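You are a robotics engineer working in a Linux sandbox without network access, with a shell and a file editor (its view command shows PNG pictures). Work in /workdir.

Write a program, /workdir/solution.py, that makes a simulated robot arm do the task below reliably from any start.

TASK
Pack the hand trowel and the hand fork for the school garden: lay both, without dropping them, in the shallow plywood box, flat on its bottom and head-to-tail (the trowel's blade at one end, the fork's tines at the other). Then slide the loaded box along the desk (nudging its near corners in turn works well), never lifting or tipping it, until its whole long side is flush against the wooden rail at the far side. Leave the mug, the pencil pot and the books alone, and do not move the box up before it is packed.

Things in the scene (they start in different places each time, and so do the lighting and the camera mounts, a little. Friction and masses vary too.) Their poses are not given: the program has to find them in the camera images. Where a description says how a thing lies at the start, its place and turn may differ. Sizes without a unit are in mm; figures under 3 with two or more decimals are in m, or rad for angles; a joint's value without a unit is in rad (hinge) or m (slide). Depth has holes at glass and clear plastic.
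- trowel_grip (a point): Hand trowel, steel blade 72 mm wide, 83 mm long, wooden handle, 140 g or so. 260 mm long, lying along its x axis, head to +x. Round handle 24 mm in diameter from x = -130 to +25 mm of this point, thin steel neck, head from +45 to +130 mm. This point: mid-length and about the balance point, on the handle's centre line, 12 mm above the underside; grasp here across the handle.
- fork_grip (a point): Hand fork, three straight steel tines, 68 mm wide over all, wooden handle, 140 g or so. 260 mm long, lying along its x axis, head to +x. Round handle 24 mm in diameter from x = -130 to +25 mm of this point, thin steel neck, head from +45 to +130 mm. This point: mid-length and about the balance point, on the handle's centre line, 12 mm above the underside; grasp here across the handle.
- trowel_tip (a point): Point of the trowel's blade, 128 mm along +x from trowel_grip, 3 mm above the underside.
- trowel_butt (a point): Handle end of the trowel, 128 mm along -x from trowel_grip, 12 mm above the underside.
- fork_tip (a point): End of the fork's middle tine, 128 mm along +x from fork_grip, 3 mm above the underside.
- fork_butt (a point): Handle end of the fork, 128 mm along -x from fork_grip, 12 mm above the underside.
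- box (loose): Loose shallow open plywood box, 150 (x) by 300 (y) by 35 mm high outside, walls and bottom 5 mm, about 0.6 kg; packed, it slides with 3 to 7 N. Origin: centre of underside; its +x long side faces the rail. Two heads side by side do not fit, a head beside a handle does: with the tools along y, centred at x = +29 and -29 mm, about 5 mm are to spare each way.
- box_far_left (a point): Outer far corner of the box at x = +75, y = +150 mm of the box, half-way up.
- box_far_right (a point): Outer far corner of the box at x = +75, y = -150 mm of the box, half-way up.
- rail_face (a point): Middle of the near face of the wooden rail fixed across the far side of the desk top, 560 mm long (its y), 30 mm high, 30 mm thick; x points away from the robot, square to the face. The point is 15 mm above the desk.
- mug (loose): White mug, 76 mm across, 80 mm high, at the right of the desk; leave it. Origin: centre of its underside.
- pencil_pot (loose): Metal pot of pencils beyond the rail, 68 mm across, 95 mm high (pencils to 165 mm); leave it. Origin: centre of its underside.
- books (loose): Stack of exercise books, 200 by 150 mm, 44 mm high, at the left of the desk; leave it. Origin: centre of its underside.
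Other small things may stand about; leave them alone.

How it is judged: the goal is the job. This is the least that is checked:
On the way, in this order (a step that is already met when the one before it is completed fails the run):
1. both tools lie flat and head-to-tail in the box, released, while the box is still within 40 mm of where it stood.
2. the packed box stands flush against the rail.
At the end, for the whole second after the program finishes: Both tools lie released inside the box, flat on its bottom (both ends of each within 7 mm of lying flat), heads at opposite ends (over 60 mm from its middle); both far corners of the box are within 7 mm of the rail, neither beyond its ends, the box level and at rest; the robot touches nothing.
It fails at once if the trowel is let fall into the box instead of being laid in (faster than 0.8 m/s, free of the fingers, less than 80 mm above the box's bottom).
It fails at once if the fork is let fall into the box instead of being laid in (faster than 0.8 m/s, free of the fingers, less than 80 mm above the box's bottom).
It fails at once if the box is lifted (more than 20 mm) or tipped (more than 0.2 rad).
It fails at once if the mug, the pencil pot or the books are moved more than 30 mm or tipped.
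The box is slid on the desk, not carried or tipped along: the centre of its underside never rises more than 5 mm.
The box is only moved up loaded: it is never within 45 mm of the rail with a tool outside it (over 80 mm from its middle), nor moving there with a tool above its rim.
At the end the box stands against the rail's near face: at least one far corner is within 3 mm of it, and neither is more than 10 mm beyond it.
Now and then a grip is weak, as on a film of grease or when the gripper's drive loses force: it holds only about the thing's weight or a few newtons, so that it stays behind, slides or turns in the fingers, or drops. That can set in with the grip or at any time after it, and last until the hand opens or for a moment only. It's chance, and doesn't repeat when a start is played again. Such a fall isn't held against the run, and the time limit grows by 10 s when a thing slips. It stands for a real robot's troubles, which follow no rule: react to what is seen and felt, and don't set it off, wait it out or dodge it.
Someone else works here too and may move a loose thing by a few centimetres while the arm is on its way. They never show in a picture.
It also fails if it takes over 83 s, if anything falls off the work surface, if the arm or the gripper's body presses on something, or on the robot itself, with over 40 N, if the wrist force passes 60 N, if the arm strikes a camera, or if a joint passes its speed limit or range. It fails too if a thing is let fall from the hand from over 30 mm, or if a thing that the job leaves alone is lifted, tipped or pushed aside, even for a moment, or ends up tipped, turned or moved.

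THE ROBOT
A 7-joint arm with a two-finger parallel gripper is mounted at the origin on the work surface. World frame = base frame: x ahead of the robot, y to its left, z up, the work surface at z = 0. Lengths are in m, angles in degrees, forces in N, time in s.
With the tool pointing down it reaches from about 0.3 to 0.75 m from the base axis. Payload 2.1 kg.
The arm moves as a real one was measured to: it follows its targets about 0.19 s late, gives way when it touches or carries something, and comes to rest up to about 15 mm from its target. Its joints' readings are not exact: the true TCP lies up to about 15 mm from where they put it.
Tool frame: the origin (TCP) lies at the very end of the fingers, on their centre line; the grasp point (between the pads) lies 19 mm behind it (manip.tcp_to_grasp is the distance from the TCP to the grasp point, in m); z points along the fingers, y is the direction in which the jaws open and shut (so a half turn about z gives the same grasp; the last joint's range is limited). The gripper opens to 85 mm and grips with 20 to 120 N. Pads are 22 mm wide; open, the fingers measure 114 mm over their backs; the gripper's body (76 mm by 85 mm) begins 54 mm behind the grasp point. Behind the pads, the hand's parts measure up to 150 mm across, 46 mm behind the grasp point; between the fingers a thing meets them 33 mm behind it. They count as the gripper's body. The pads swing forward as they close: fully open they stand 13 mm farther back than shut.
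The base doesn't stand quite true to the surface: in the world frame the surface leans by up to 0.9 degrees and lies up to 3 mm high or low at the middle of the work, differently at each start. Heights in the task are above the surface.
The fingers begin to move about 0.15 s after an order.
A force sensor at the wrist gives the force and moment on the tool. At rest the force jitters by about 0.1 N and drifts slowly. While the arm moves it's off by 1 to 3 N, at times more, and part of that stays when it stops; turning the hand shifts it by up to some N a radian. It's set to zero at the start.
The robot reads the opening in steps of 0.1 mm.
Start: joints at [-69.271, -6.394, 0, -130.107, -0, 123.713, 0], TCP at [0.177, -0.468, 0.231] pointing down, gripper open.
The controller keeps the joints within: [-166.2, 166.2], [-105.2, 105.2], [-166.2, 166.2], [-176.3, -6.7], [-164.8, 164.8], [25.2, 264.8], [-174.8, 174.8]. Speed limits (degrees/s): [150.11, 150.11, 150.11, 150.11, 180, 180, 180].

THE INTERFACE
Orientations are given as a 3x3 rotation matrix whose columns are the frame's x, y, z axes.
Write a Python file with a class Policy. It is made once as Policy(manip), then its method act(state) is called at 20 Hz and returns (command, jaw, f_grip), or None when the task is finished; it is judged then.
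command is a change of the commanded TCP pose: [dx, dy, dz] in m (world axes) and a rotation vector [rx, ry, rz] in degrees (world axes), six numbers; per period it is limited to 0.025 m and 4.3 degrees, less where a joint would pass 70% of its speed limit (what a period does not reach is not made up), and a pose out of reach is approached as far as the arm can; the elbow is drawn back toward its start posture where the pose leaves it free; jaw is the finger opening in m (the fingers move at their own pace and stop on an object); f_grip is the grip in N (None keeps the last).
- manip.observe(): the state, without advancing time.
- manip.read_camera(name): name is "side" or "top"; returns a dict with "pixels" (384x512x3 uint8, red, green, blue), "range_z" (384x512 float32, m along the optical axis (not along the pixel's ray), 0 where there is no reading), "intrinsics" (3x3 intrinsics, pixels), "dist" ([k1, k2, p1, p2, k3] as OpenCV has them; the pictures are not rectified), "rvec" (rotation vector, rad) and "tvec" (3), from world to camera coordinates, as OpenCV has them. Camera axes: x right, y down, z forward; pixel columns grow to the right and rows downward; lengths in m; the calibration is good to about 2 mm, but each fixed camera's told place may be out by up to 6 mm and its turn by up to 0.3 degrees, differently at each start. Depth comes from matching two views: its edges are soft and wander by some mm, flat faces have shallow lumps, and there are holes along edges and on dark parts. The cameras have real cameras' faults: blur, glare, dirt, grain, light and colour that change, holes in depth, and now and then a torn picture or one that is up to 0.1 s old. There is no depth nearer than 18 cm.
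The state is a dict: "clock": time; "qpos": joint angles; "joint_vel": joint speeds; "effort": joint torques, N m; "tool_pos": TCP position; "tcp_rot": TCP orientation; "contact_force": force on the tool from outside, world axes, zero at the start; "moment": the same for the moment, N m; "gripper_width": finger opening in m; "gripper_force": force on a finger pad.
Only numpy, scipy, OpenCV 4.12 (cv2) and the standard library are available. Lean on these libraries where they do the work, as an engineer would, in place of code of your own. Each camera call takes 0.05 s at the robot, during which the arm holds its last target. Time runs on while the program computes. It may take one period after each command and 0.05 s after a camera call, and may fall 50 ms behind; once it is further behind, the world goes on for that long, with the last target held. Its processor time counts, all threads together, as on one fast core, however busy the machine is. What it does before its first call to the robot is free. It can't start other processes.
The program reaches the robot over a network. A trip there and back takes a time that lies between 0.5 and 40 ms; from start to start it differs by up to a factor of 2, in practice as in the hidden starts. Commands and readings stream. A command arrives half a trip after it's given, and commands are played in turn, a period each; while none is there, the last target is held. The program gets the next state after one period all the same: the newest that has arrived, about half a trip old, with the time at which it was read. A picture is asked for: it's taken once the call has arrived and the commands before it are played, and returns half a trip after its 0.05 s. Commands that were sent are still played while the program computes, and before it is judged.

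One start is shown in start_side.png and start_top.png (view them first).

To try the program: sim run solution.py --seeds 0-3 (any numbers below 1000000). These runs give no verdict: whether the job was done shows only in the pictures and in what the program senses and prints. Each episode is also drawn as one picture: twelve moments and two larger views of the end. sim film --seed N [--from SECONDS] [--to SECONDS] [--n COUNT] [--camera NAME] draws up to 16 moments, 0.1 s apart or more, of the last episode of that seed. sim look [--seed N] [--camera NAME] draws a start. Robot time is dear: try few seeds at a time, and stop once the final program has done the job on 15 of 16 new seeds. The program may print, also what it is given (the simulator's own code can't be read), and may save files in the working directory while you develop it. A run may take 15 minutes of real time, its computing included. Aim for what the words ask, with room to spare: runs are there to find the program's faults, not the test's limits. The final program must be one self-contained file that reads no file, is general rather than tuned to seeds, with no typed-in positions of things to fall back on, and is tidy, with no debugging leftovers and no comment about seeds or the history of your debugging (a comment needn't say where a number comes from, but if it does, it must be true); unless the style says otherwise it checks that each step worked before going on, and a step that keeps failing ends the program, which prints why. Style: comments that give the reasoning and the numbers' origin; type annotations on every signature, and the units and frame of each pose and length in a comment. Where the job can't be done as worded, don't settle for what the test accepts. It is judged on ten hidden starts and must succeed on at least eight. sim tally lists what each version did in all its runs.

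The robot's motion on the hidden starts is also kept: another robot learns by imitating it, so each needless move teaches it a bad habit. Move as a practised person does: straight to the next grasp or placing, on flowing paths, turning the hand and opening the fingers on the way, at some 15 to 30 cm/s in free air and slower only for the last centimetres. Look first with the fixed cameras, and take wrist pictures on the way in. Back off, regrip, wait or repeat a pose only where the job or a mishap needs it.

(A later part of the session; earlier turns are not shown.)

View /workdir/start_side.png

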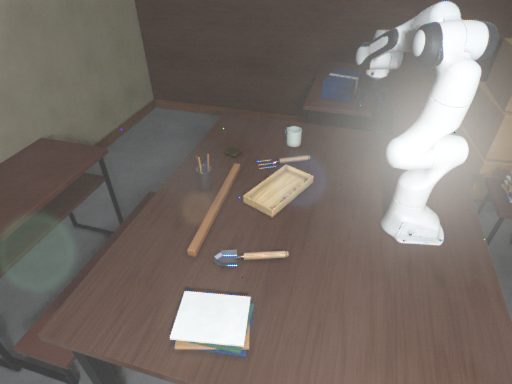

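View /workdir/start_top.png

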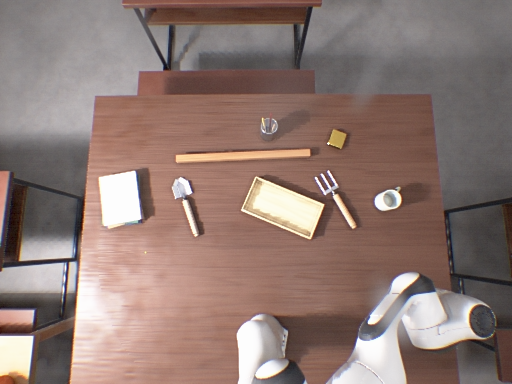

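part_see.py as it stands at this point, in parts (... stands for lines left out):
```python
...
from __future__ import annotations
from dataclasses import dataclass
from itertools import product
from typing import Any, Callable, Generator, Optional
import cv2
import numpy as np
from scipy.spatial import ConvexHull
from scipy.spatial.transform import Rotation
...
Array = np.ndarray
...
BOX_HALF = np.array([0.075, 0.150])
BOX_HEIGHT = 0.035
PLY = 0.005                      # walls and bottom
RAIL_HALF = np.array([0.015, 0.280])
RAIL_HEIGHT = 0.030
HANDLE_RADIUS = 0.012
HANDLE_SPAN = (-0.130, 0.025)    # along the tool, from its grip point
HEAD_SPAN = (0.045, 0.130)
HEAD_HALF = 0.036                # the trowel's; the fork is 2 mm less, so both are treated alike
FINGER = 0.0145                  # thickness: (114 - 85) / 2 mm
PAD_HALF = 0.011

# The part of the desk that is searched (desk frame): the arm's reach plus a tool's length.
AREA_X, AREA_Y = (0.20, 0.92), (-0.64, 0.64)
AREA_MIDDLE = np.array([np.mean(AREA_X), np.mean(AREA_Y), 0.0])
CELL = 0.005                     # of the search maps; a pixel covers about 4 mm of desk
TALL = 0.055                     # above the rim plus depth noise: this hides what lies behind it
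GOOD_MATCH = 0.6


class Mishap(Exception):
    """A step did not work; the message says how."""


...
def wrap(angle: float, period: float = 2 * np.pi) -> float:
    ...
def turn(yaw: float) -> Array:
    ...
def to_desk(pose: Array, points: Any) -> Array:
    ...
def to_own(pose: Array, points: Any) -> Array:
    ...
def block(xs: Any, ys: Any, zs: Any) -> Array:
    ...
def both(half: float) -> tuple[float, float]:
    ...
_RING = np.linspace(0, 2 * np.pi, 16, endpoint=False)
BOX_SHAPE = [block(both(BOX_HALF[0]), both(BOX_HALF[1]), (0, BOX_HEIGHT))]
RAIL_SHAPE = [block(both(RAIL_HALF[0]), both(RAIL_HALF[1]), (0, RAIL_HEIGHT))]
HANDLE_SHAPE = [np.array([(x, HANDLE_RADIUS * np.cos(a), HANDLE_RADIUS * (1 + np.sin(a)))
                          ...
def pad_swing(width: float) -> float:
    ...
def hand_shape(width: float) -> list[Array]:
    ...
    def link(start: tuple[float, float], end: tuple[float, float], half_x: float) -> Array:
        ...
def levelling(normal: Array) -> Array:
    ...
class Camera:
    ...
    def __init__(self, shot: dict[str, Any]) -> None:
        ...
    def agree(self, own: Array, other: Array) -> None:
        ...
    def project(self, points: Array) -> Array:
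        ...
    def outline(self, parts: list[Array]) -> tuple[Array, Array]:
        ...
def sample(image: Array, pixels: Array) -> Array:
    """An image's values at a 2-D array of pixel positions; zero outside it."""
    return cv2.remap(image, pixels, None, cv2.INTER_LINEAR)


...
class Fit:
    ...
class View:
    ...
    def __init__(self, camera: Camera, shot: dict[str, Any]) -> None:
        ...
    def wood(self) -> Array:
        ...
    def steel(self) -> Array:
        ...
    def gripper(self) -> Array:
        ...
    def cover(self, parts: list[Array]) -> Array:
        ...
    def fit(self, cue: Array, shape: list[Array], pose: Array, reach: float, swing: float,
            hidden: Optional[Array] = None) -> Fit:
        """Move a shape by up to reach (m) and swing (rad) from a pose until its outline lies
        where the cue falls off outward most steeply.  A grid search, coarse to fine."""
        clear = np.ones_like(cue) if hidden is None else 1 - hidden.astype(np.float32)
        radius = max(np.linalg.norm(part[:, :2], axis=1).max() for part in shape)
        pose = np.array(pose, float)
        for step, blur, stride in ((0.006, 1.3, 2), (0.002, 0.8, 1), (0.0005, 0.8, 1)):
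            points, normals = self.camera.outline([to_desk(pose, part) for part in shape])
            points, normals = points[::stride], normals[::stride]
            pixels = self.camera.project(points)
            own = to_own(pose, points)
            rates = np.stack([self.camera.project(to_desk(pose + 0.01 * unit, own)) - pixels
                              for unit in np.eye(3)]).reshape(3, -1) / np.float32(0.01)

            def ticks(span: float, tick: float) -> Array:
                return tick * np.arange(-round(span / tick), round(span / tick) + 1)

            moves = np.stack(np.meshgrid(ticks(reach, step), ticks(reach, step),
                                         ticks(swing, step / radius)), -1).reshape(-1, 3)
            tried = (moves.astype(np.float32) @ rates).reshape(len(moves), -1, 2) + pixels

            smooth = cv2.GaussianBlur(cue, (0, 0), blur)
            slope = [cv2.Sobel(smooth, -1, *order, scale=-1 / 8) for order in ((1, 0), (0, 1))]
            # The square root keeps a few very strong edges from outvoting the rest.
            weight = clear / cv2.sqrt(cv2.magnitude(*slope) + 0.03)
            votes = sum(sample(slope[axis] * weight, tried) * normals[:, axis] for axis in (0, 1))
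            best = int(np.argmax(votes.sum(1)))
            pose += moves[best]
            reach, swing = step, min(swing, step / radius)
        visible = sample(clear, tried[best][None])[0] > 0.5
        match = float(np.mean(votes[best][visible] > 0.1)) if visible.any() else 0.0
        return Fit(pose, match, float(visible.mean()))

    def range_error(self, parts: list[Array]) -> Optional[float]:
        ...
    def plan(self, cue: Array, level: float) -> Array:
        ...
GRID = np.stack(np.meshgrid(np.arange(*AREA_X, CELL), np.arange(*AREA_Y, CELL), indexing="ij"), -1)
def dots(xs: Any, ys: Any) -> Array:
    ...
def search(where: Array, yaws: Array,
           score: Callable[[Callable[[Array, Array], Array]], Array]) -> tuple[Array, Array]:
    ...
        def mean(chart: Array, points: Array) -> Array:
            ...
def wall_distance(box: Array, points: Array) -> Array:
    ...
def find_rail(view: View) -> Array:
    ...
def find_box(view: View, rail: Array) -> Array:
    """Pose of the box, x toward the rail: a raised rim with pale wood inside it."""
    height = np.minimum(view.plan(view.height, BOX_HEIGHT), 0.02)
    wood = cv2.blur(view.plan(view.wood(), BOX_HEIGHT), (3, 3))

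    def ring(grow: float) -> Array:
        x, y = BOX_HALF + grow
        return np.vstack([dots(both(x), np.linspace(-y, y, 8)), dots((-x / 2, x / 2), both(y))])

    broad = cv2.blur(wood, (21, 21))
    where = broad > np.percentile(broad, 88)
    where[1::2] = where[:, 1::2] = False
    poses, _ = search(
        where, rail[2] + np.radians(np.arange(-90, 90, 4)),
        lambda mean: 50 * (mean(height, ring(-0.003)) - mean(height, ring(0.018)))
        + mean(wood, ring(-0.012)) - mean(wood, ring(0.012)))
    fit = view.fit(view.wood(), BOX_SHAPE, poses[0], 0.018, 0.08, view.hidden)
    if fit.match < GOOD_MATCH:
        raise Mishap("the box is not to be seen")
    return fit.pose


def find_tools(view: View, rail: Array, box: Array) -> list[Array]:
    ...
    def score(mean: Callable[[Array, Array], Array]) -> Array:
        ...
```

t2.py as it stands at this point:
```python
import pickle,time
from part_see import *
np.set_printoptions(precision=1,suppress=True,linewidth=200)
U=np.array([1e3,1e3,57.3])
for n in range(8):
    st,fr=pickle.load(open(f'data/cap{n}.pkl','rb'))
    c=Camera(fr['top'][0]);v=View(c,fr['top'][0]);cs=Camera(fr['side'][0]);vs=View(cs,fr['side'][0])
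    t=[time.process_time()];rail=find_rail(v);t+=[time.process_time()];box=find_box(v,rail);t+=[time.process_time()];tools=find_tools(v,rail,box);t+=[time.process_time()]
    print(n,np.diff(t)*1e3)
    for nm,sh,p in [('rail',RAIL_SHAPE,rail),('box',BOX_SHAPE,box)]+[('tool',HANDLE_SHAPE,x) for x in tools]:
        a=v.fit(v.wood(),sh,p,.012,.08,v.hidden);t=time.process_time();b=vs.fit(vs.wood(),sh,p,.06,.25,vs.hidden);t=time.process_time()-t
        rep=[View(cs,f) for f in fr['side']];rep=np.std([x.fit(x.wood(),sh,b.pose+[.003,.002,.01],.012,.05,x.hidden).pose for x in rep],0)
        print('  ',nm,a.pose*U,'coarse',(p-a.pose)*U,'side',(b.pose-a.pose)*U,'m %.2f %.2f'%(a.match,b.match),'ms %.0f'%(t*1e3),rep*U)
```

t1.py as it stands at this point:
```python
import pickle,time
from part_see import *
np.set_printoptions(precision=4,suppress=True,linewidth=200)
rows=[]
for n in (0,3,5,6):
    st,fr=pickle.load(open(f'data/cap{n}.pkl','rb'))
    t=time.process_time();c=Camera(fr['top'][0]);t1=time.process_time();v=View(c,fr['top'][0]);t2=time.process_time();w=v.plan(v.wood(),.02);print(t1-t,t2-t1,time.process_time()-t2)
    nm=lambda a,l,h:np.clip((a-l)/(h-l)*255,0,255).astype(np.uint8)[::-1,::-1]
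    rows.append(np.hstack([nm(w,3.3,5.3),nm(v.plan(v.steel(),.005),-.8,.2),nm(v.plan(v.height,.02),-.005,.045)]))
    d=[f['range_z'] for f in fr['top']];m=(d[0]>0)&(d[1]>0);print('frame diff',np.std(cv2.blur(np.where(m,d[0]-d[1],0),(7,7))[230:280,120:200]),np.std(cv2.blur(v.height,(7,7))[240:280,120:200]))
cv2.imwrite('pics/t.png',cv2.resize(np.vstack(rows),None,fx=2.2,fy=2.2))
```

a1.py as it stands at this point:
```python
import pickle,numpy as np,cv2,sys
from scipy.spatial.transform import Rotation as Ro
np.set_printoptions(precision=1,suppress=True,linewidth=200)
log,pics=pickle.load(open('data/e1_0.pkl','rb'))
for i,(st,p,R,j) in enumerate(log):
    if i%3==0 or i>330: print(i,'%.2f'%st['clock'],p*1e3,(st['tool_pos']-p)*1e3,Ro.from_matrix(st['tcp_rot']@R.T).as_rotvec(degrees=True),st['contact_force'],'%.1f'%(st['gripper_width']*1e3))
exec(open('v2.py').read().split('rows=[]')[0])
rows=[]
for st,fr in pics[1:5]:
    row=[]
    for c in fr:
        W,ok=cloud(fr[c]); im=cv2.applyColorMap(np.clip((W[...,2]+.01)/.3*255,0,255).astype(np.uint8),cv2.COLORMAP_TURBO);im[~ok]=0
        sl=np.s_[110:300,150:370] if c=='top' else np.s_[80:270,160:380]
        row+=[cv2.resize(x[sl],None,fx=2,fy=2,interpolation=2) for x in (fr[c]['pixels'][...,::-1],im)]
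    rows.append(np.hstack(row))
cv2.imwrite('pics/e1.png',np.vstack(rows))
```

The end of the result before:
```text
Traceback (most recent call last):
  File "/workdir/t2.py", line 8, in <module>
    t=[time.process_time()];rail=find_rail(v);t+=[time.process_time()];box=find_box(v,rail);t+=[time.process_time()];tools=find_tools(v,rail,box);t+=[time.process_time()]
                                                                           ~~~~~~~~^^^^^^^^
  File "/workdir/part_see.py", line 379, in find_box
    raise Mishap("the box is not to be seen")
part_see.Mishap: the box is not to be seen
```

```bash
cd /workdir; cat > dbg.py <<'E'
from part_see import *
def draw(shot,cam,items,sl=None,z=4):
    im=cv2.resize(shot['pixels'][...,::-1],None,fx=z,fy=z,interpolation=cv2.INTER_CUBIC)
    for sh,p,col in items:
        P,n=cam.outline([to_desk(p,x) for x in sh])
        for u in cam.project(P): cv2.circle(im,tuple(np.round((u+.5)*z-.5).astype(int)),1,col,-1)
    return im if sl is None else im[sl[0]*z:sl[1]*z,sl[2]*z:sl[3]*z]
E
sed -i 's/^GOOD_MATCH = 0.6/GOOD_MATCH = 0.0/' part_see.py; python t2.py
```

```text
tool 1.2412046
tool 1.2217458
next [0.7]
0 [65.3 78.4 85.5]
   rail [734.5 -47.   -3.4] coarse [ 0.  -0.5 -0.1] side [-7.5 -3.5  0.4] m 1.00 1.00 ms 89 [0. 0. 0.]
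   box [383.  551.  -80.8] coarse [-20.   6.  -5.] side [ 48.  -14.    5.3] m 0.26 0.39 ms 82 [0. 0. 0.]
   tool [ 541.5 -263.8   -6.9] coarse [ 0.5  1.5 -1.1] side [-4.  -8.5 -0.7] m 1.00 0.89 ms 11 [0. 0. 0.]
   tool [473.5 276.1 -26. ] coarse [ 4.5 -7.5  2. ] side [-8.5 -4.5 -0.2] m 1.00 1.00 ms 12 [0. 0. 0.]
tool 1.2891313
tool 1.1694851
next [0.6]
1 [62.4 78.5 93.2]
   rail [649.5 -96.   -3.1] coarse [ 0.  -0.5  0. ] side [  4.5 -10.5   0.4] m 1.00 0.92 ms 452 [2.  0.6 0.3]
   box [349.5 604.  -98. ] coarse [ -0.5 -18.    6.8] side [ 58.5 -35.5  -0.5] m 0.14 0.39 ms 86 [4.7 1.4 0.7]
   tool [533.4 301.6 -15.3] coarse [ 3.  -2.5  3.3] side [ 1.5 -9.  -0. ] m 1.00 1.00 ms 12 [0.2 0.2 0.1]
   tool [ 458.4 -303.9  -15.3] coarse [13.  -2.   3.3] side [  2.5 -13.   -0.7] m 1.00 1.00 ms 11 [0.8 0.4 0.2]
tool 1.3409121
tool 1.2306855
next [0.7]
2 [68.8 77.5 94.7]
   rail [717.5  99.5   0.5] coarse [0. 0. 0.] side [ 8.5  0.  -0.4] m 0.99 0.52 ms 867 [0.9 1.5 0.2]
   box [370.  548.5 -91.2] coarse [0. 0. 0.] side [ 62.  -2. -12.] m 0.09 0.30 ms 81 [1.  0.4 0.3]
   tool [ 465.9 -328.9  -13.3] coarse [0.5 3.  1.3] side [ 0.5 -1.5 -1.3] m 1.00 1.00 ms 47 [0.  0.2 0. ]
   tool [474.4 313.6  26.5] coarse [ 2.  -4.   1.5] side [0.  2.5 0.2] m 1.00 1.00 ms 12 [0. 0. 0.]
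tool 1.1880779
tool 1.1877407
next [0.7]
3 [60.5 77.4 90.6]
   rail [698.5  88.    3. ] coarse [ 0.   0.  -0.1] side [  8.5 -34.    0.4] m 1.00 0.95 ms 189 [0. 0. 0.]
   box [590.  560.5 -86.3] coarse [0. 0. 0.] side [ 11.5 -21.    1.5] m 0.63 0.59 ms 84 [0. 0. 0.]
   tool [ 548.5 -256.    14.5] coarse [7.  5.5 1.5] side [  7.  -20.5  -0.4] m 1.00 0.97 ms 45 [0. 0. 0.]
   tool [504.9 295.1 -14. ] coarse [ 1.5 -6.   2. ] side [  8.5 -15.5  -0.2] m 1.00 1.00 ms 12 [0.2 0.  0. ]
tool 1.3590654
tool 1.2855967
next [0.7]
4 [65.5 76.9 86.1]
   rail [675.  104.5  -3. ] coarse [ 0.   0.5 -0.1] side [3.  1.5 0.4] m 1.00 0.97 ms 570 [0. 0. 0.]
   box [388.5 581.5 -90.6] coarse [-13.    1.    1.2] side [ 49.    5.5 -13.2] m 0.22 0.27 ms 132 [0.  0.2 0.1]
   tool [438. 345.   0.] coarse [ 4.5 -5.   0. ] side [1.5 3.  0.7] m 1.00 1.00 ms 38 [0. 0. 0.]
   tool [ 498.4 -295.2   -6.2] coarse [4.  1.5 2.2] side [ 2.5  3.5 -0.4] m 1.00 1.00 ms 10 [0. 0. 0.]
tool 1.3214239
tool 1.3020126
next [0.7]
5 [61.5 78.6 86.1]
   rail [693.    1.5  -0.6] coarse [0. 0. 0.] side [ 3.5 -2.  -0.3] m 1.00 1.00 ms 79 [0.  0.8 0.1]
   box [355.5 571.  -92. ] coarse [ 0.   0.  -0.2] side [ 64.   53.  -11.8] m 0.11 0.30 ms 99 [0.4 1.  0.5]
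   tool [ 530.3 -216.5   44.9] coarse [ 2.5  3.  -0.9] side [-2.5 -5.   0.7] m 1.00 1.00 ms 46 [0.  0.  0.1]
   tool [446.  320.   14.7] coarse [ 4.5 -5.5  1.3] side [4.5 2.  0. ] m 1.00 1.00 ms 12 [0. 0. 0.]
tool 1.2340047
tool 1.0045524
next [0.6]
6 [59.3 76.3 86. ]
   rail [684.   63.   -1.9] coarse [0. 0. 0.] side [-0.5  1.5  0.9] m 1.00 0.96 ms 123 [0.2 0.2 0. ]
   box [823.  518.    1.6] coarse [  0.5 -12.    0. ] side [-58.  -66.   -3.6] m 0.35 0.09 ms 93 [0.8 8.1 0.4]
   tool [ 426.  -339.8  -12.8] coarse [6.  7.5 4.8] side [ 4.5 -0.5  0.4] m 1.00 1.00 ms 34 [0.  0.  0.1]
   tool [387.  419.3  34. ] coarse [-2.5 -6.5 -2. ] side [-1.  -3.   0.2] m 1.00 1.00 ms 12 [0. 0. 0.]
tool 1.3093879
tool 1.2666967
next [0.7]
7 [66.2 80.1 90.8]
   rail [730.5  59.5  -1.7] coarse [0. 0. 0.] side [2.  0.5 0.7] m 1.00 0.89 ms 106 [0.  1.  0.1]
   box [384. 558. -74.] coarse [-20.    7.   -6.8] side [48.  -7.   7.5] m 0.27 0.34 ms 97 [3.2 1.7 0.2]
   tool [437.4 335.8  -6.6] coarse [0.  0.5 2.6] side [0.5 0.  0. ] m 0.98 1.00 ms 48 [0. 0. 0.]
   tool [ 504.9 -289.2   -4. ] coarse [7.5 0.5 0. ] side [ 0.5 -1.   0. ] m 1.00 1.00 ms 11 [0. 0. 0.]
```

```bash
cd /workdir; python - <<'E'
s=open('part_see.py').read()
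s=s.replace("GOOD_MATCH = 0.0","GOOD_MATCH = 0.6")
s=s.replace("""for step, blur, stride in ((0.006, 1.3, 2), (0.002, 0.8, 1), (0.0005, 0.8, 1)):""","""for step, blur, count in ((0.008, 1.5, 48), (0.0027, 0.8, 100), (0.0007, 0.8, 200)):""")
s=s.replace("""            points, normals = points[::stride], normals[::stride]
""","""            stride = len(points) // count + 1
            points, normals = points[::stride], normals[::stride]
""")
s=s.replace("""            reach, swing = step, min(swing, step / radius)
""","""            reach, swing = 0.8 * step, min(swing, 0.8 * step / radius)
""")
s=s.replace("""    height = np.minimum(view.plan(view.height, BOX_HEIGHT), 0.02)
    wood = cv2.blur(view.plan(view.wood(), BOX_HEIGHT), (3, 3))
""","""    height = view.plan(view.height, BOX_HEIGHT)
    hollow = cv2.blur(height, (11, 11)) < 0.025  # unlike the books, which are as pale
    height = np.minimum(height, 0.02)
    wood = cv2.blur(view.plan(view.wood(), BOX_HEIGHT), (3, 3))
""")
s=s.replace("where = broad > np.percentile(broad, 88)","where = hollow & (broad > np.percentile(broad[hollow], 88))")
s=s.replace("""        + mean(wood, ring(-0.012)) - mean(wood, ring(0.012)))""","""        + mean(wood, ring(-0.012)) - mean(wood, ring(0.012))
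        + 2 * mean(hollow.astype(np.float32), ring(-0.03)))""")
open('part_see.py','w').write(s)
E
python t2.py | grep -v '^tool\|^next'
cat > t3.py <<'E'
import pickle
from dbg import *
rows=[]
for n in (0,2,3,5):
    st,fr=pickle.load(open(f'data/cap{n}.pkl','rb'))
    c=Camera(fr['top'][0]);v=View(c,fr['top'][0]);cs=Camera(fr['side'][0]);vs=View(cs,fr['side'][0])
    rail=find_rail(v);box=find_box(v,rail);tools=find_tools(v,rail,box)
    it=[(RAIL_SHAPE,rail),(BOX_SHAPE,box)]+[(HANDLE_SHAPE,x) for x in tools]
    rows.append(np.hstack([draw(fr['top'][0],c,[(s,v.fit(v.wood(),s,p,.012,.08).pose,(255,0,0)) for s,p in it],(135,255,150,370)),draw(fr['side'][0],cs,[(s,vs.fit(vs.wood(),s,p,.04,.04).pose,(255,0,0)) for s,p in it],(150,270,150,370))]))
cv2.imwrite('pics/t.png',np.vstack(rows))
E
python t3.py >/dev/null
```

View /workdir/pics/t.png

```text
Traceback (most recent call last):
  File "/workdir/t2.py", line 8, in <module>
    t=[time.process_time()];rail=find_rail(v);t+=[time.process_time()];box=find_box(v,rail);t+=[time.process_time()];tools=find_tools(v,rail,box);t+=[time.process_time()]
                                                                           ~~~~~~~~^^^^^^^^
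  File "/workdir/part_see.py", line 383, in find_box
    raise Mishap("the box is not to be seen")
part_see.Mishap: the box is not to be seen
Traceback (most recent call last):
  File "/workdir/t3.py", line 7, in <module>
    rail=find_rail(v);box=find_box(v,rail);tools=find_tools(v,rail,box)
                          ~~~~~~~~^^^^^^^^
  File "/workdir/part_see.py", line 383, in find_box
    raise Mishap("the box is not to be seen")
part_see.Mishap: the box is not to be seen
```

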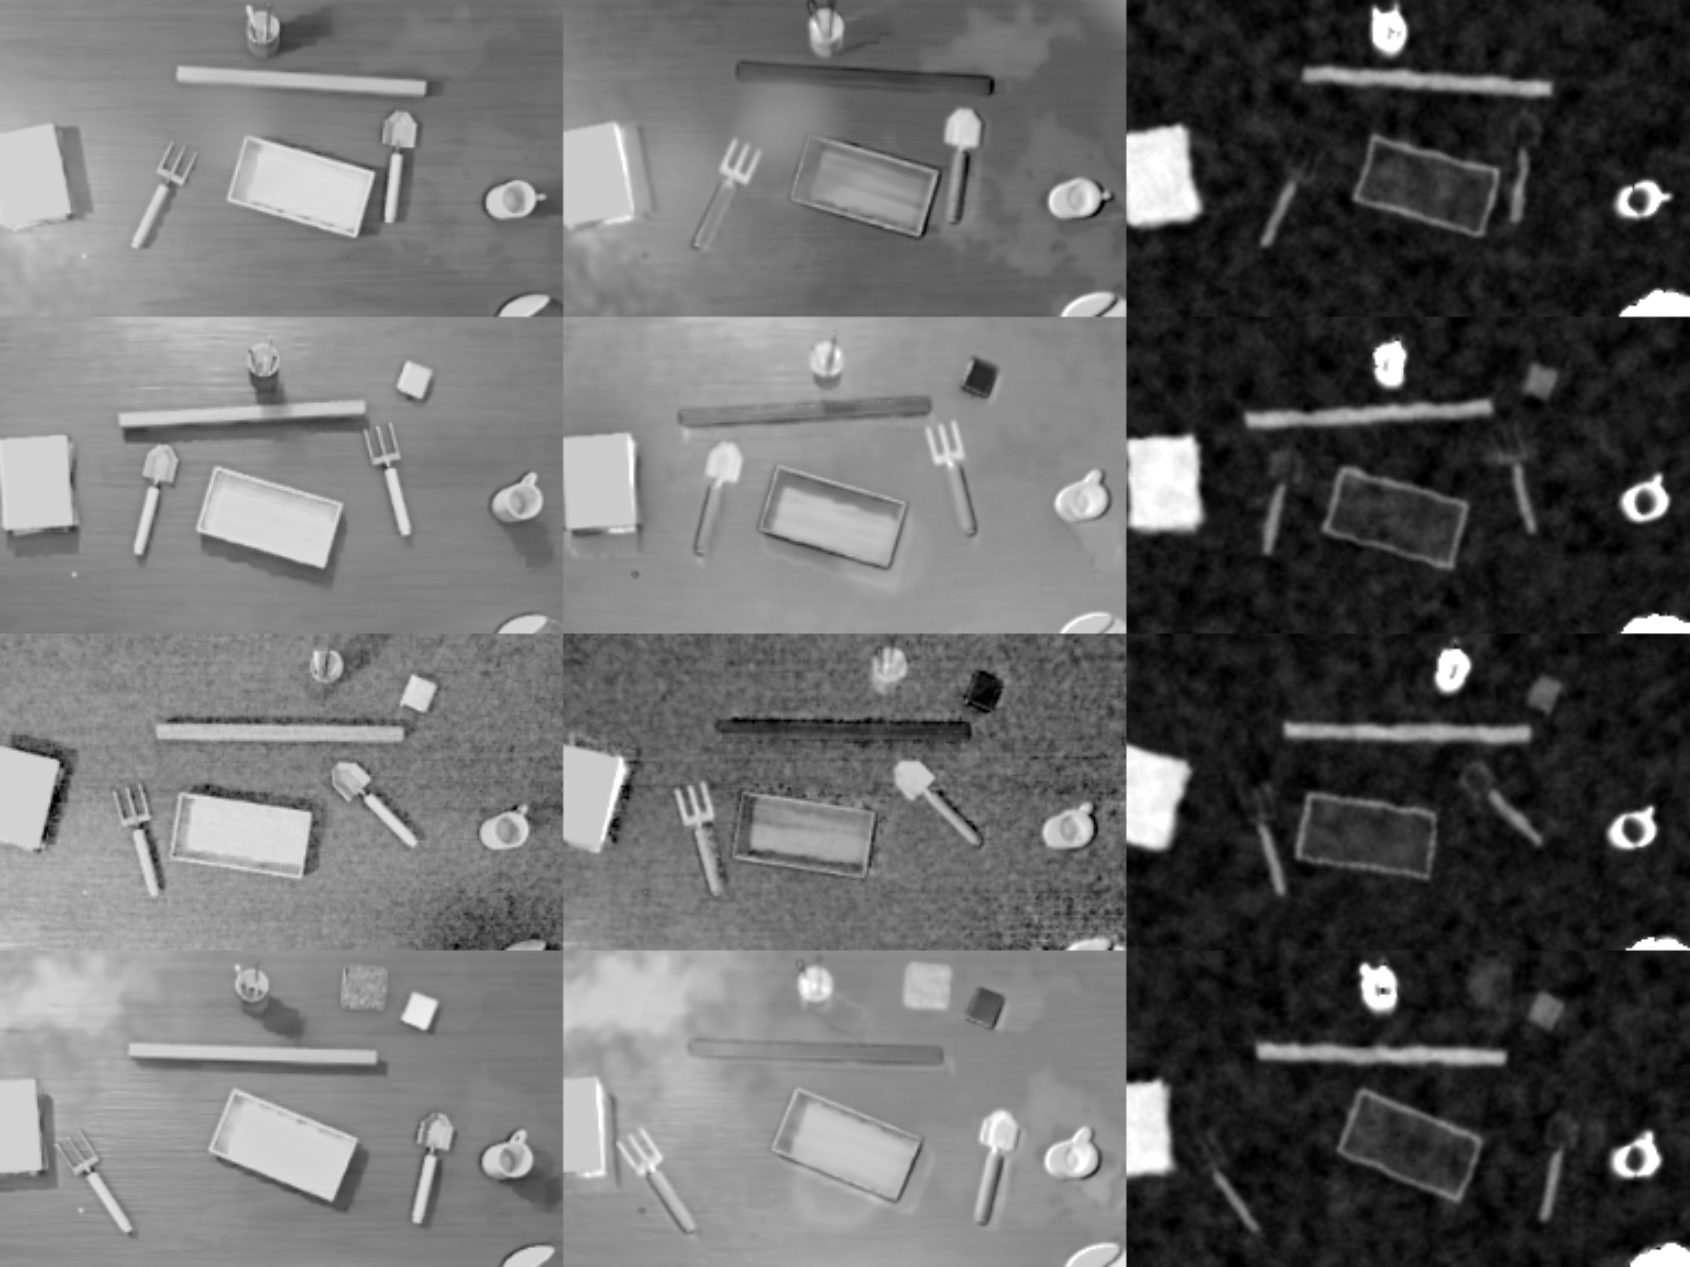

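```bash
cd /workdir; python - <<'E'
s=open('part_see.py').read()
s=s.replace("""pixel positions; zero outside it.\"\"\"
    return cv2.remap(image, pixels, None, cv2.INTER_LINEAR)""","""pixel positions.\"\"\"
    return cv2.remap(image, pixels, None, cv2.INTER_LINEAR, borderMode=cv2.BORDER_REPLICATE)""")
open('part_see.py','w').write(s)
E
python t2.py | grep -v '^tool\|^next'; python t3.py >/dev/null
```

View /workdir/pics/t.png

```text
0 [63.3 87.1 63. ]
   rail [734.6 -47.7  -3.4] coarse [0. 0. 0.] side [-8.  -3.2  0.3] m 1.00 1.00 ms 47 [0. 0. 0.]
   box [492.7 -46.  -16. ] coarse [0. 0. 0.] side [-6.6 -0.7  0. ] m 1.00 1.00 ms 48 [0. 0. 0.]
   tool [ 541.3 -263.    -6.6] coarse [ 0.7  0.7 -1.4] side [-4.6 -8.   0. ] m 1.00 0.89 ms 11 [0. 0. 0.]
   tool [472.7 276.6 -26. ] coarse [ 5.3 -8.   2. ] side [-8.  -4.7 -0. ] m 1.00 1.00 ms 10 [0. 0. 0.]
1 [ 59.9 125.8  82. ]
   rail [649.6 -96.3  -3.1] coarse [0. 0. 0.] side [  4.6 -11.3   0.3] m 1.00 0.88 ms 41 [1.  1.  0.4]
   box [532.   12.7  -3.5] coarse [0. 0. 0.] side [ 2.  -9.4  0.7] m 1.00 1.00 ms 62 [0.3 0.  0.1]
   tool [533.7 301.1 -15.5] coarse [ 2.7 -2.   3.5] side [ 1.3 -8.6  0. ] m 1.00 1.00 ms 10 [0.5 0.3 0.2]
   tool [ 458.7 -303.9  -15.2] coarse [12.7 -2.   3.2] side [  2.7 -13.3  -1.1] m 1.00 1.00 ms 11 [0.5 0.3 0.4]
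2 [70.  89.3 75.1]
   rail [717.3  99.7   0.6] coarse [0. 0. 0.] side [ 7.3 -3.2  0.1] m 0.99 0.51 ms 43 [0.5 1.5 0.1]
   box [502.7 -79.3 -28.8] coarse [0. 0. 0.] side [ 0.   0.7 -0.5] m 1.00 1.00 ms 48 [0. 0. 0.]
   tool [ 465.7 -328.6  -13.2] coarse [0.7 2.7 1.2] side [ 0.7 -1.9 -1.7] m 1.00 1.00 ms 10 [0. 0. 0.]
   tool [473.7 313.6  26.6] coarse [ 2.7 -4.   1.4] side [0.7 2.  0. ] m 1.00 1.00 ms 10 [0. 0. 0.]
3 [65.2 93.5 67.1]
   rail [698.7  87.7   3. ] coarse [0. 0. 0.] side [  8.  -32.6   0.3] m 1.00 0.96 ms 37 [0.  0.6 0.1]
   box [461.4  24.7 -16.4] coarse [0. 0. 0.] side [  6.6 -15.3  -0.7] m 1.00 1.00 ms 35 [0. 0. 0.]
   tool [ 548.2 -255.8   14.6] coarse [7.3 5.3 1.4] side [  7.3 -20.7  -0.3] m 1.00 0.97 ms 10 [0. 0. 0.]
   tool [505.  295.1 -14.1] coarse [ 1.4 -6.   2.1] side [  8.1 -15.4  -0. ] m 1.00 1.00 ms 10 [0.  0.  0.1]
4 [64.  86.6 66.3]
   rail [675.3 105.   -3. ] coarse [0. 0. 0.] side [2.7 0.6 0.1] m 1.00 0.94 ms 41 [0. 0. 0.]
   box [496.  110.    9.4] coarse [0. 0. 0.] side [0.  3.4 0.2] m 1.00 1.00 ms 47 [0. 0. 0.]
   tool [438.5 345.3   0.3] coarse [ 4.  -5.3 -0.3] side [0.7 2.7 0.3] m 1.00 1.00 ms 11 [0. 0. 0.]
   tool [ 498.4 -295.1   -6.1] coarse [4.  1.4 2.1] side [ 2.7  3.4 -0.5] m 1.00 1.00 ms 11 [0. 0. 0.]
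5 [57.6 88.7 65.4]
   rail [693.4   1.6  -0.6] coarse [0. 0. 0.] side [ 3.4 -2.  -0.4] m 0.99 1.00 ms 43 [0. 0. 0.]
   box [456.7  90.   -8.6] coarse [0. 0. 0.] side [ 4.1  0.7 -0.2] m 1.00 1.00 ms 49 [0. 0. 0.]
   tool [ 530.8 -216.2   44.9] coarse [ 2.   2.7 -0.9] side [-3.3 -5.3  0.8] m 1.00 1.00 ms 10 [0.  0.4 0.2]
   tool [445.9 319.8  14.8] coarse [ 4.6 -5.3  1.2] side [3.9 2.7 0.3] m 1.00 1.00 ms 10 [0.  0.3 0.3]
6 [58.9 88.8 67.1]
   rail [684.4  63.   -2.1] coarse [0.  0.7 0. ] side [-1.4  0.1  0.9] m 1.00 0.95 ms 42 [0. 1. 0.]
   box [474.6  -5.4 -22.1] coarse [0. 0. 0.] side [1.4 1.4 0.2] m 1.00 1.00 ms 46 [0.  0.  0.1]
   tool [ 426.  -339.6  -12.7] coarse [6.  7.3 4.7] side [ 4.7 -0.7  0.3] m 1.00 1.00 ms 10 [0. 0. 0.]
   tool [387.2 418.8  33.8] coarse [-2.7 -6.  -1.8] side [-0.7 -2.6  0.4] m 1.00 1.00 ms 10 [0. 0. 0.]
7 [62.4 87.5 68.8]
   rail [730.3  59.3  -1.6] coarse [0. 0. 0.] side [2.6 0.7 0.7] m 1.00 0.92 ms 44 [0.3 0.3 0.1]
   box [577.3 -10.7   9. ] coarse [ 0.   0.  -0.2] side [0.7 0.7 0. ] m 1.00 1.00 ms 49 [0. 0. 0.]
   tool [437.4 336.3  -6.3] coarse [0.  0.  2.3] side [0.6 0.  0. ] m 0.98 1.00 ms 10 [0. 0. 0.]
   tool [ 505.1 -289.4   -4. ] coarse [7.3 0.7 0. ] side [ 0.7 -1.3 -0.3] m 1.00 1.00 ms 10 [0. 0. 0.]
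```

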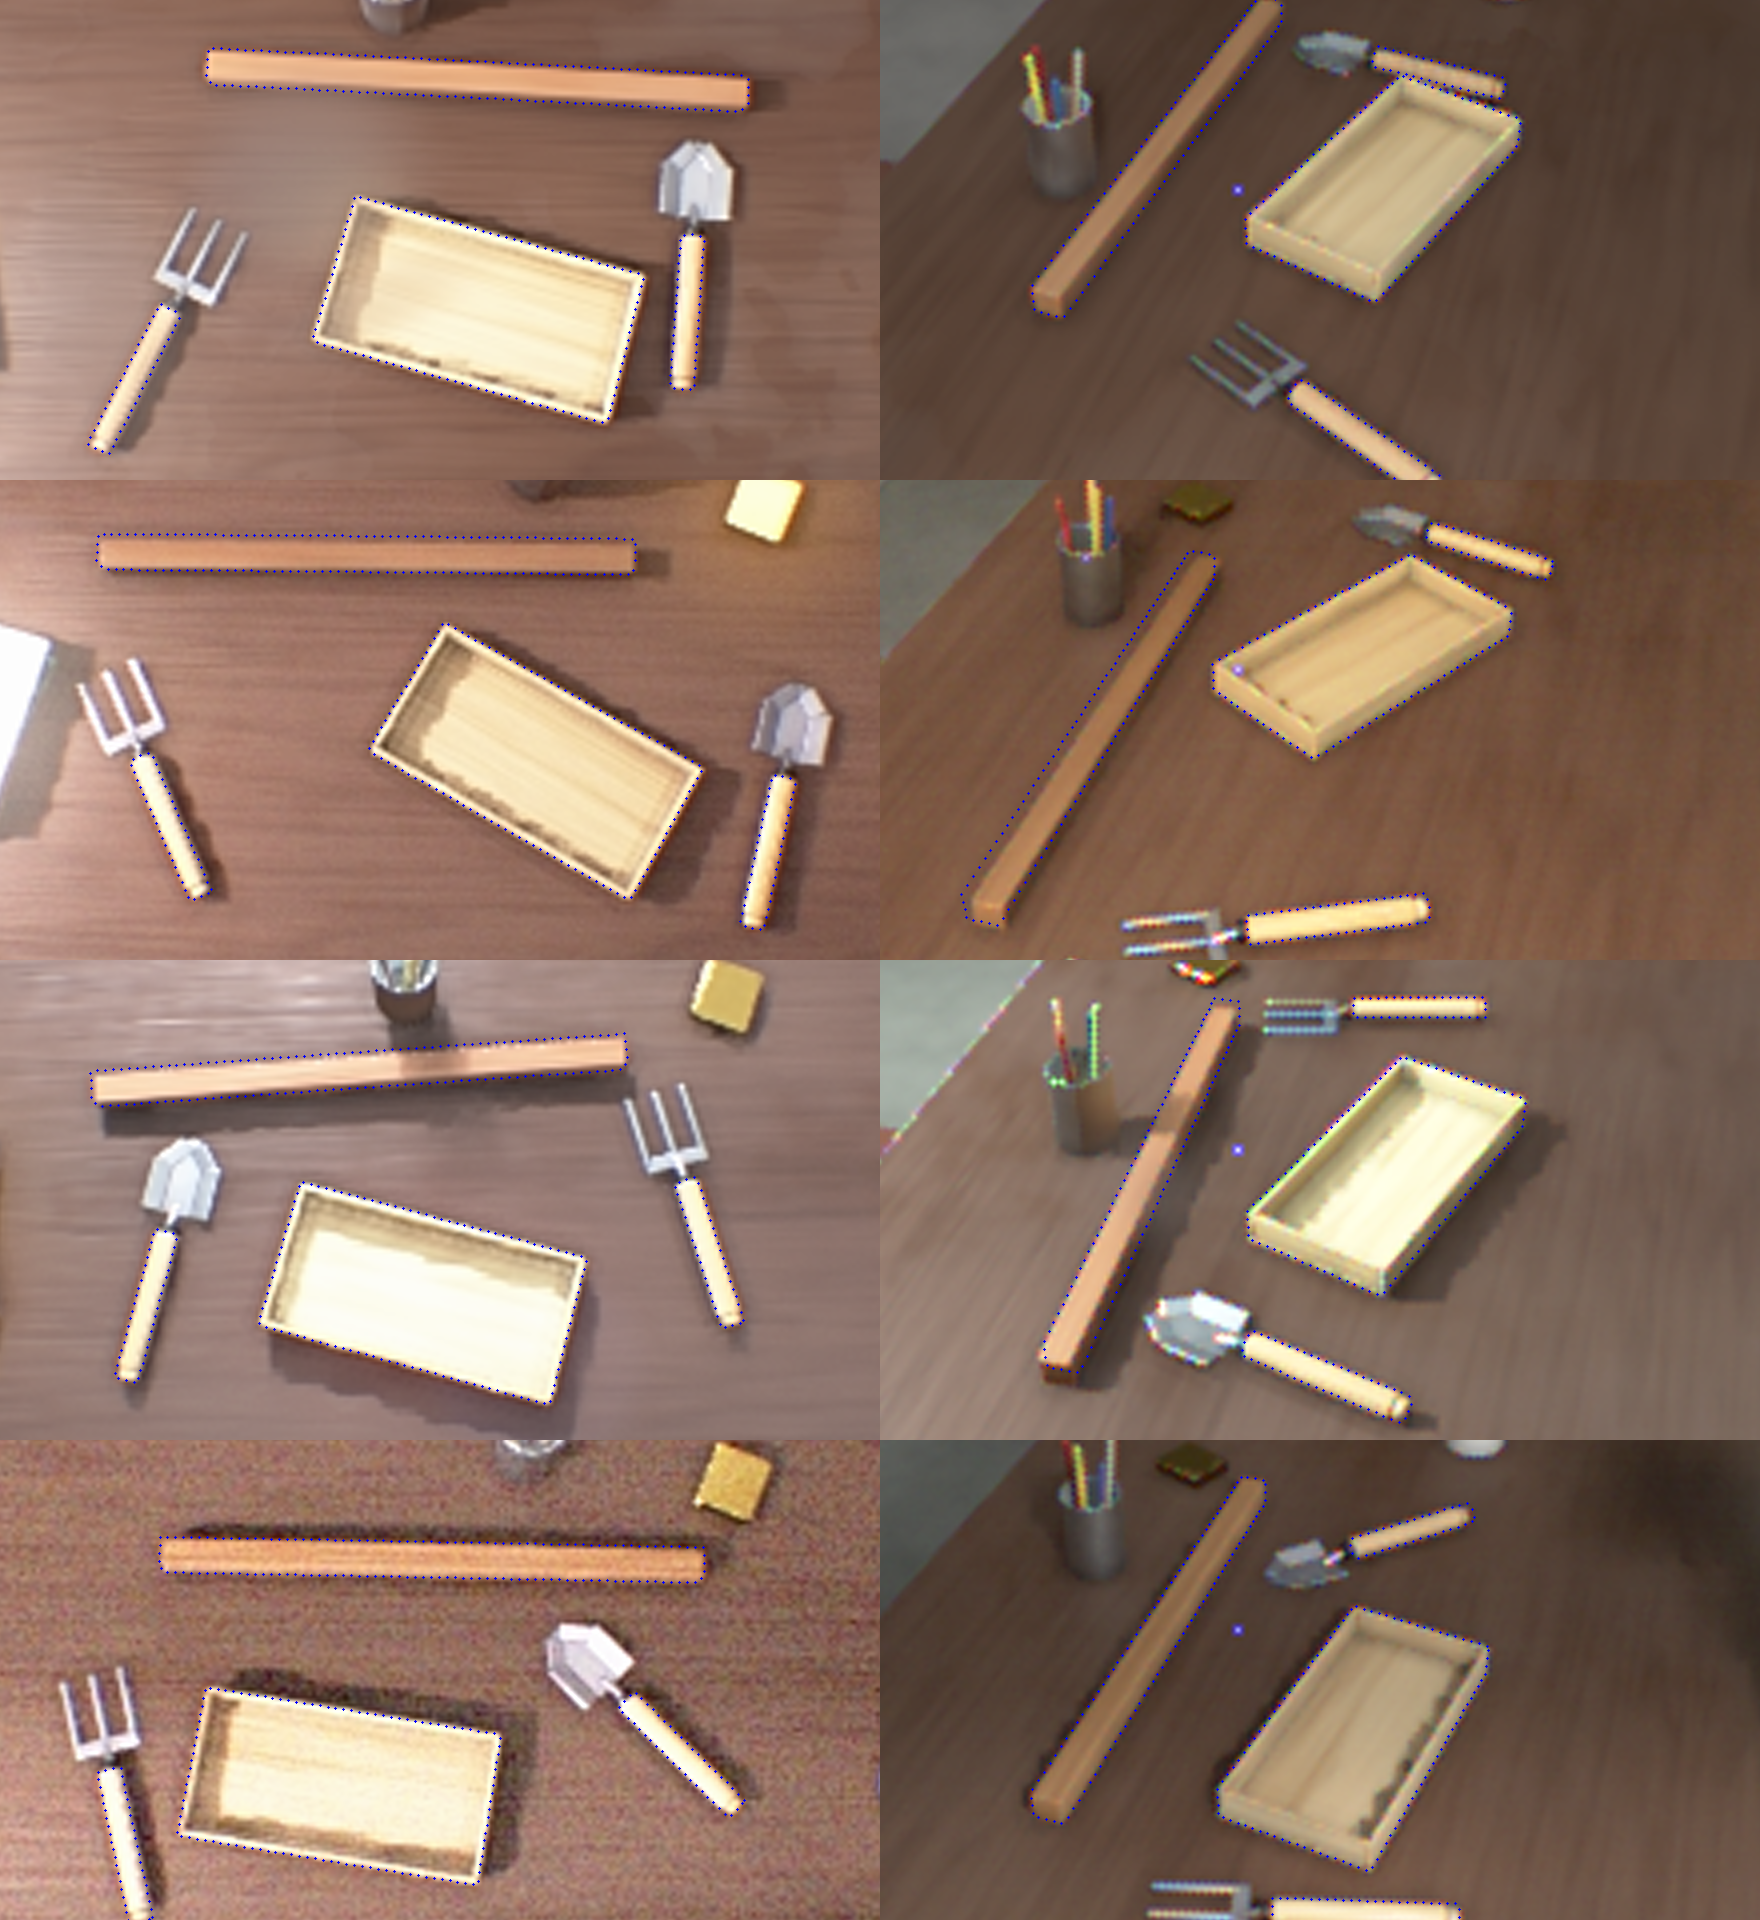

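```bash
cd /workdir; python - <<'E'
s=open('part_see.py').read()
old=s[s.index("            tried = (moves"):s.index("        match = float(")]
new='''            tried = cv2.gemm(np.c_[moves, np.ones(len(moves))].astype(np.float32),
                             np.vstack([rates, pixels.ravel()]), 1, None, 0)
            tried = tried.reshape(len(moves), -1, 2)

            smooth = cv2.GaussianBlur(cue, (0, 0), blur)
            slope = [cv2.Sobel(smooth, -1, *order, scale=-1 / 8) for order in ((1, 0), (0, 1))]
            # The square root keeps a few very strong edges from outvoting the rest.
            weight = clear / cv2.sqrt(cv2.magnitude(*slope) + 0.03)
            found = sample(cv2.merge([slope[0] * weight, slope[1] * weight]), tried)
            best = int(np.argmax(found.reshape(len(moves), -1) @ normals.ravel()))
            pose += moves[best]
            reach, swing = 0.8 * step, min(swing, 0.8 * step / radius)
        visible = sample(clear, tried[best][None])[0] > 0.5
        votes = np.sum(found[best] * normals, 1)
'''
s=s.replace(old,new).replace("votes[best][visible]","votes[visible]")
open('part_see.py','w').write(s)
E
cat > t4.py <<'E'
import pickle,time
from dbg import *
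np.set_printoptions(precision=1,suppress=True,linewidth=200)
log,pics=pickle.load(open('data/e1_0.pkl','rb'))
cs=Camera(pics[0][1]['side']);out=[]
for st,fr in pics[1:]:
    v=View(cs,fr['side']);p=st['tool_pos'];yaw=np.arctan2(st['tcp_rot'][1,0],st['tcp_rot'][0,0])
    sh=[x+(0,0,p[2]) for x in hand_shape(st['gripper_width'])]
    t=time.process_time();f=v.fit(v.gripper(),sh,[p[0],p[1],yaw],.03,0);t1=time.process_time()
    e=v.range_error([to_desk(f.pose,x) for x in sh]);t2=time.process_time()
    b=v.fit(v.wood(),BOX_SHAPE,[.49,-.04,-.27],.056,.2,v.hidden);t3=time.process_time()
    print(p*1e3,(f.pose[:2]-p[:2])*1e3,'%.2f'%f.match,e,np.diff([t,t1,t2,t3])*1e3,b.pose*[1e3,1e3,57.3],b.match,b.seen)
    u=cs.project(p+[0,0,.07]).astype(int)
    sl=(u[1]-40,u[1]+40,u[0]-35,u[0]+35)
    g=v.gripper();g=np.clip((g+5)/2*255,0,255).astype(np.uint8)
    out.append(np.vstack([draw(dict(pixels=(255*(fr['side']['pixels']/255)**.6).astype(np.uint8)),cs,[(sh,f.pose,(0,255,0))],sl),draw(dict(pixels=np.dstack([g]*3)),cs,[],sl)]))
cv2.imwrite('pics/t.png',np.hstack(out))
t=np.array([l[0]['clock'] for l in log[:350]]);P=np.array([l[0]['tool_pos'] for l in log[:350]]);C=np.array([l[1] for l in log[:350]])
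for a in (.05,.1,.15):
  for b in (.25,.3,.35,.4,.45):
    M=np.mean([[np.interp(t-l,t,C[:,k]) for k in range(3)] for l in np.linspace(a,b,9)],0).T
    print(a,b,np.std(M-P,0)*1e3)
E
python t4.py
```

View /workdir/pics/t.png

```text
[ 514.3 -267.8  118.6] [-2.  14.8] 0.81 0.00960622875357231 [20.   6.1 11.2] [486.  -46.6 -15.9] 1.0 1.0
[ 516.1 -269.3   67. ] [-0.7  8. ] 0.79 0.00149090976055688 [18.6  5.7 11. ] [486.  -46.6 -15.9] 1.0 1.0
[531.6  -1.   74.7] [-6.  10.6] 0.76 0.01022168317032901 [18.1  6.6 11.3] [485.9 -46.6 -15.7] 1.0 0.7741935483870968
[518.1 295.7  79.2] [-10.6  16.5] 0.67 0.015919144058748946 [17.3  7.5 11.1] [484.  -47.3 -16.6] 1.0 0.24731182795698925
[361.4 299.6  35.4] [-7.3  3.9] 0.60 0.0018608157607318265 [16.8  7.6 11.5] [486.6 -48.  -15.5] 1.0 0.4838709677419355
[358.1 298.    3.3] [-10.    6.1] 0.59 0.00846054849124267 [16.9  7.1 11. ] [485.9 -46.6 -15.9] 1.0 0.5483870967741935
0.05 0.25 [10.7  8.5  5.3]
0.05 0.3 [8.8 6.8 4.7]
0.05 0.35 [7.1 5.2 4.2]
0.05 0.4 [5.5 4.2 3.7]
0.05 0.45 [4.3 4.  3.3]
0.1 0.25 [8.9 6.7 4.8]
0.1 0.3 [7.1 5.1 4.2]
0.1 0.35 [5.5 4.  3.7]
0.1 0.4 [4.3 3.7 3.3]
0.1 0.45 [3.7 4.4 3. ]
0.15 0.25 [7.2 5.  4.2]
0.15 0.3 [5.6 3.8 3.7]
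0.15 0.35 [4.3 3.5 3.3]
0.15 0.4 [3.7 4.2 3. ]
0.15 0.45 [4.  5.6 2.8]
```

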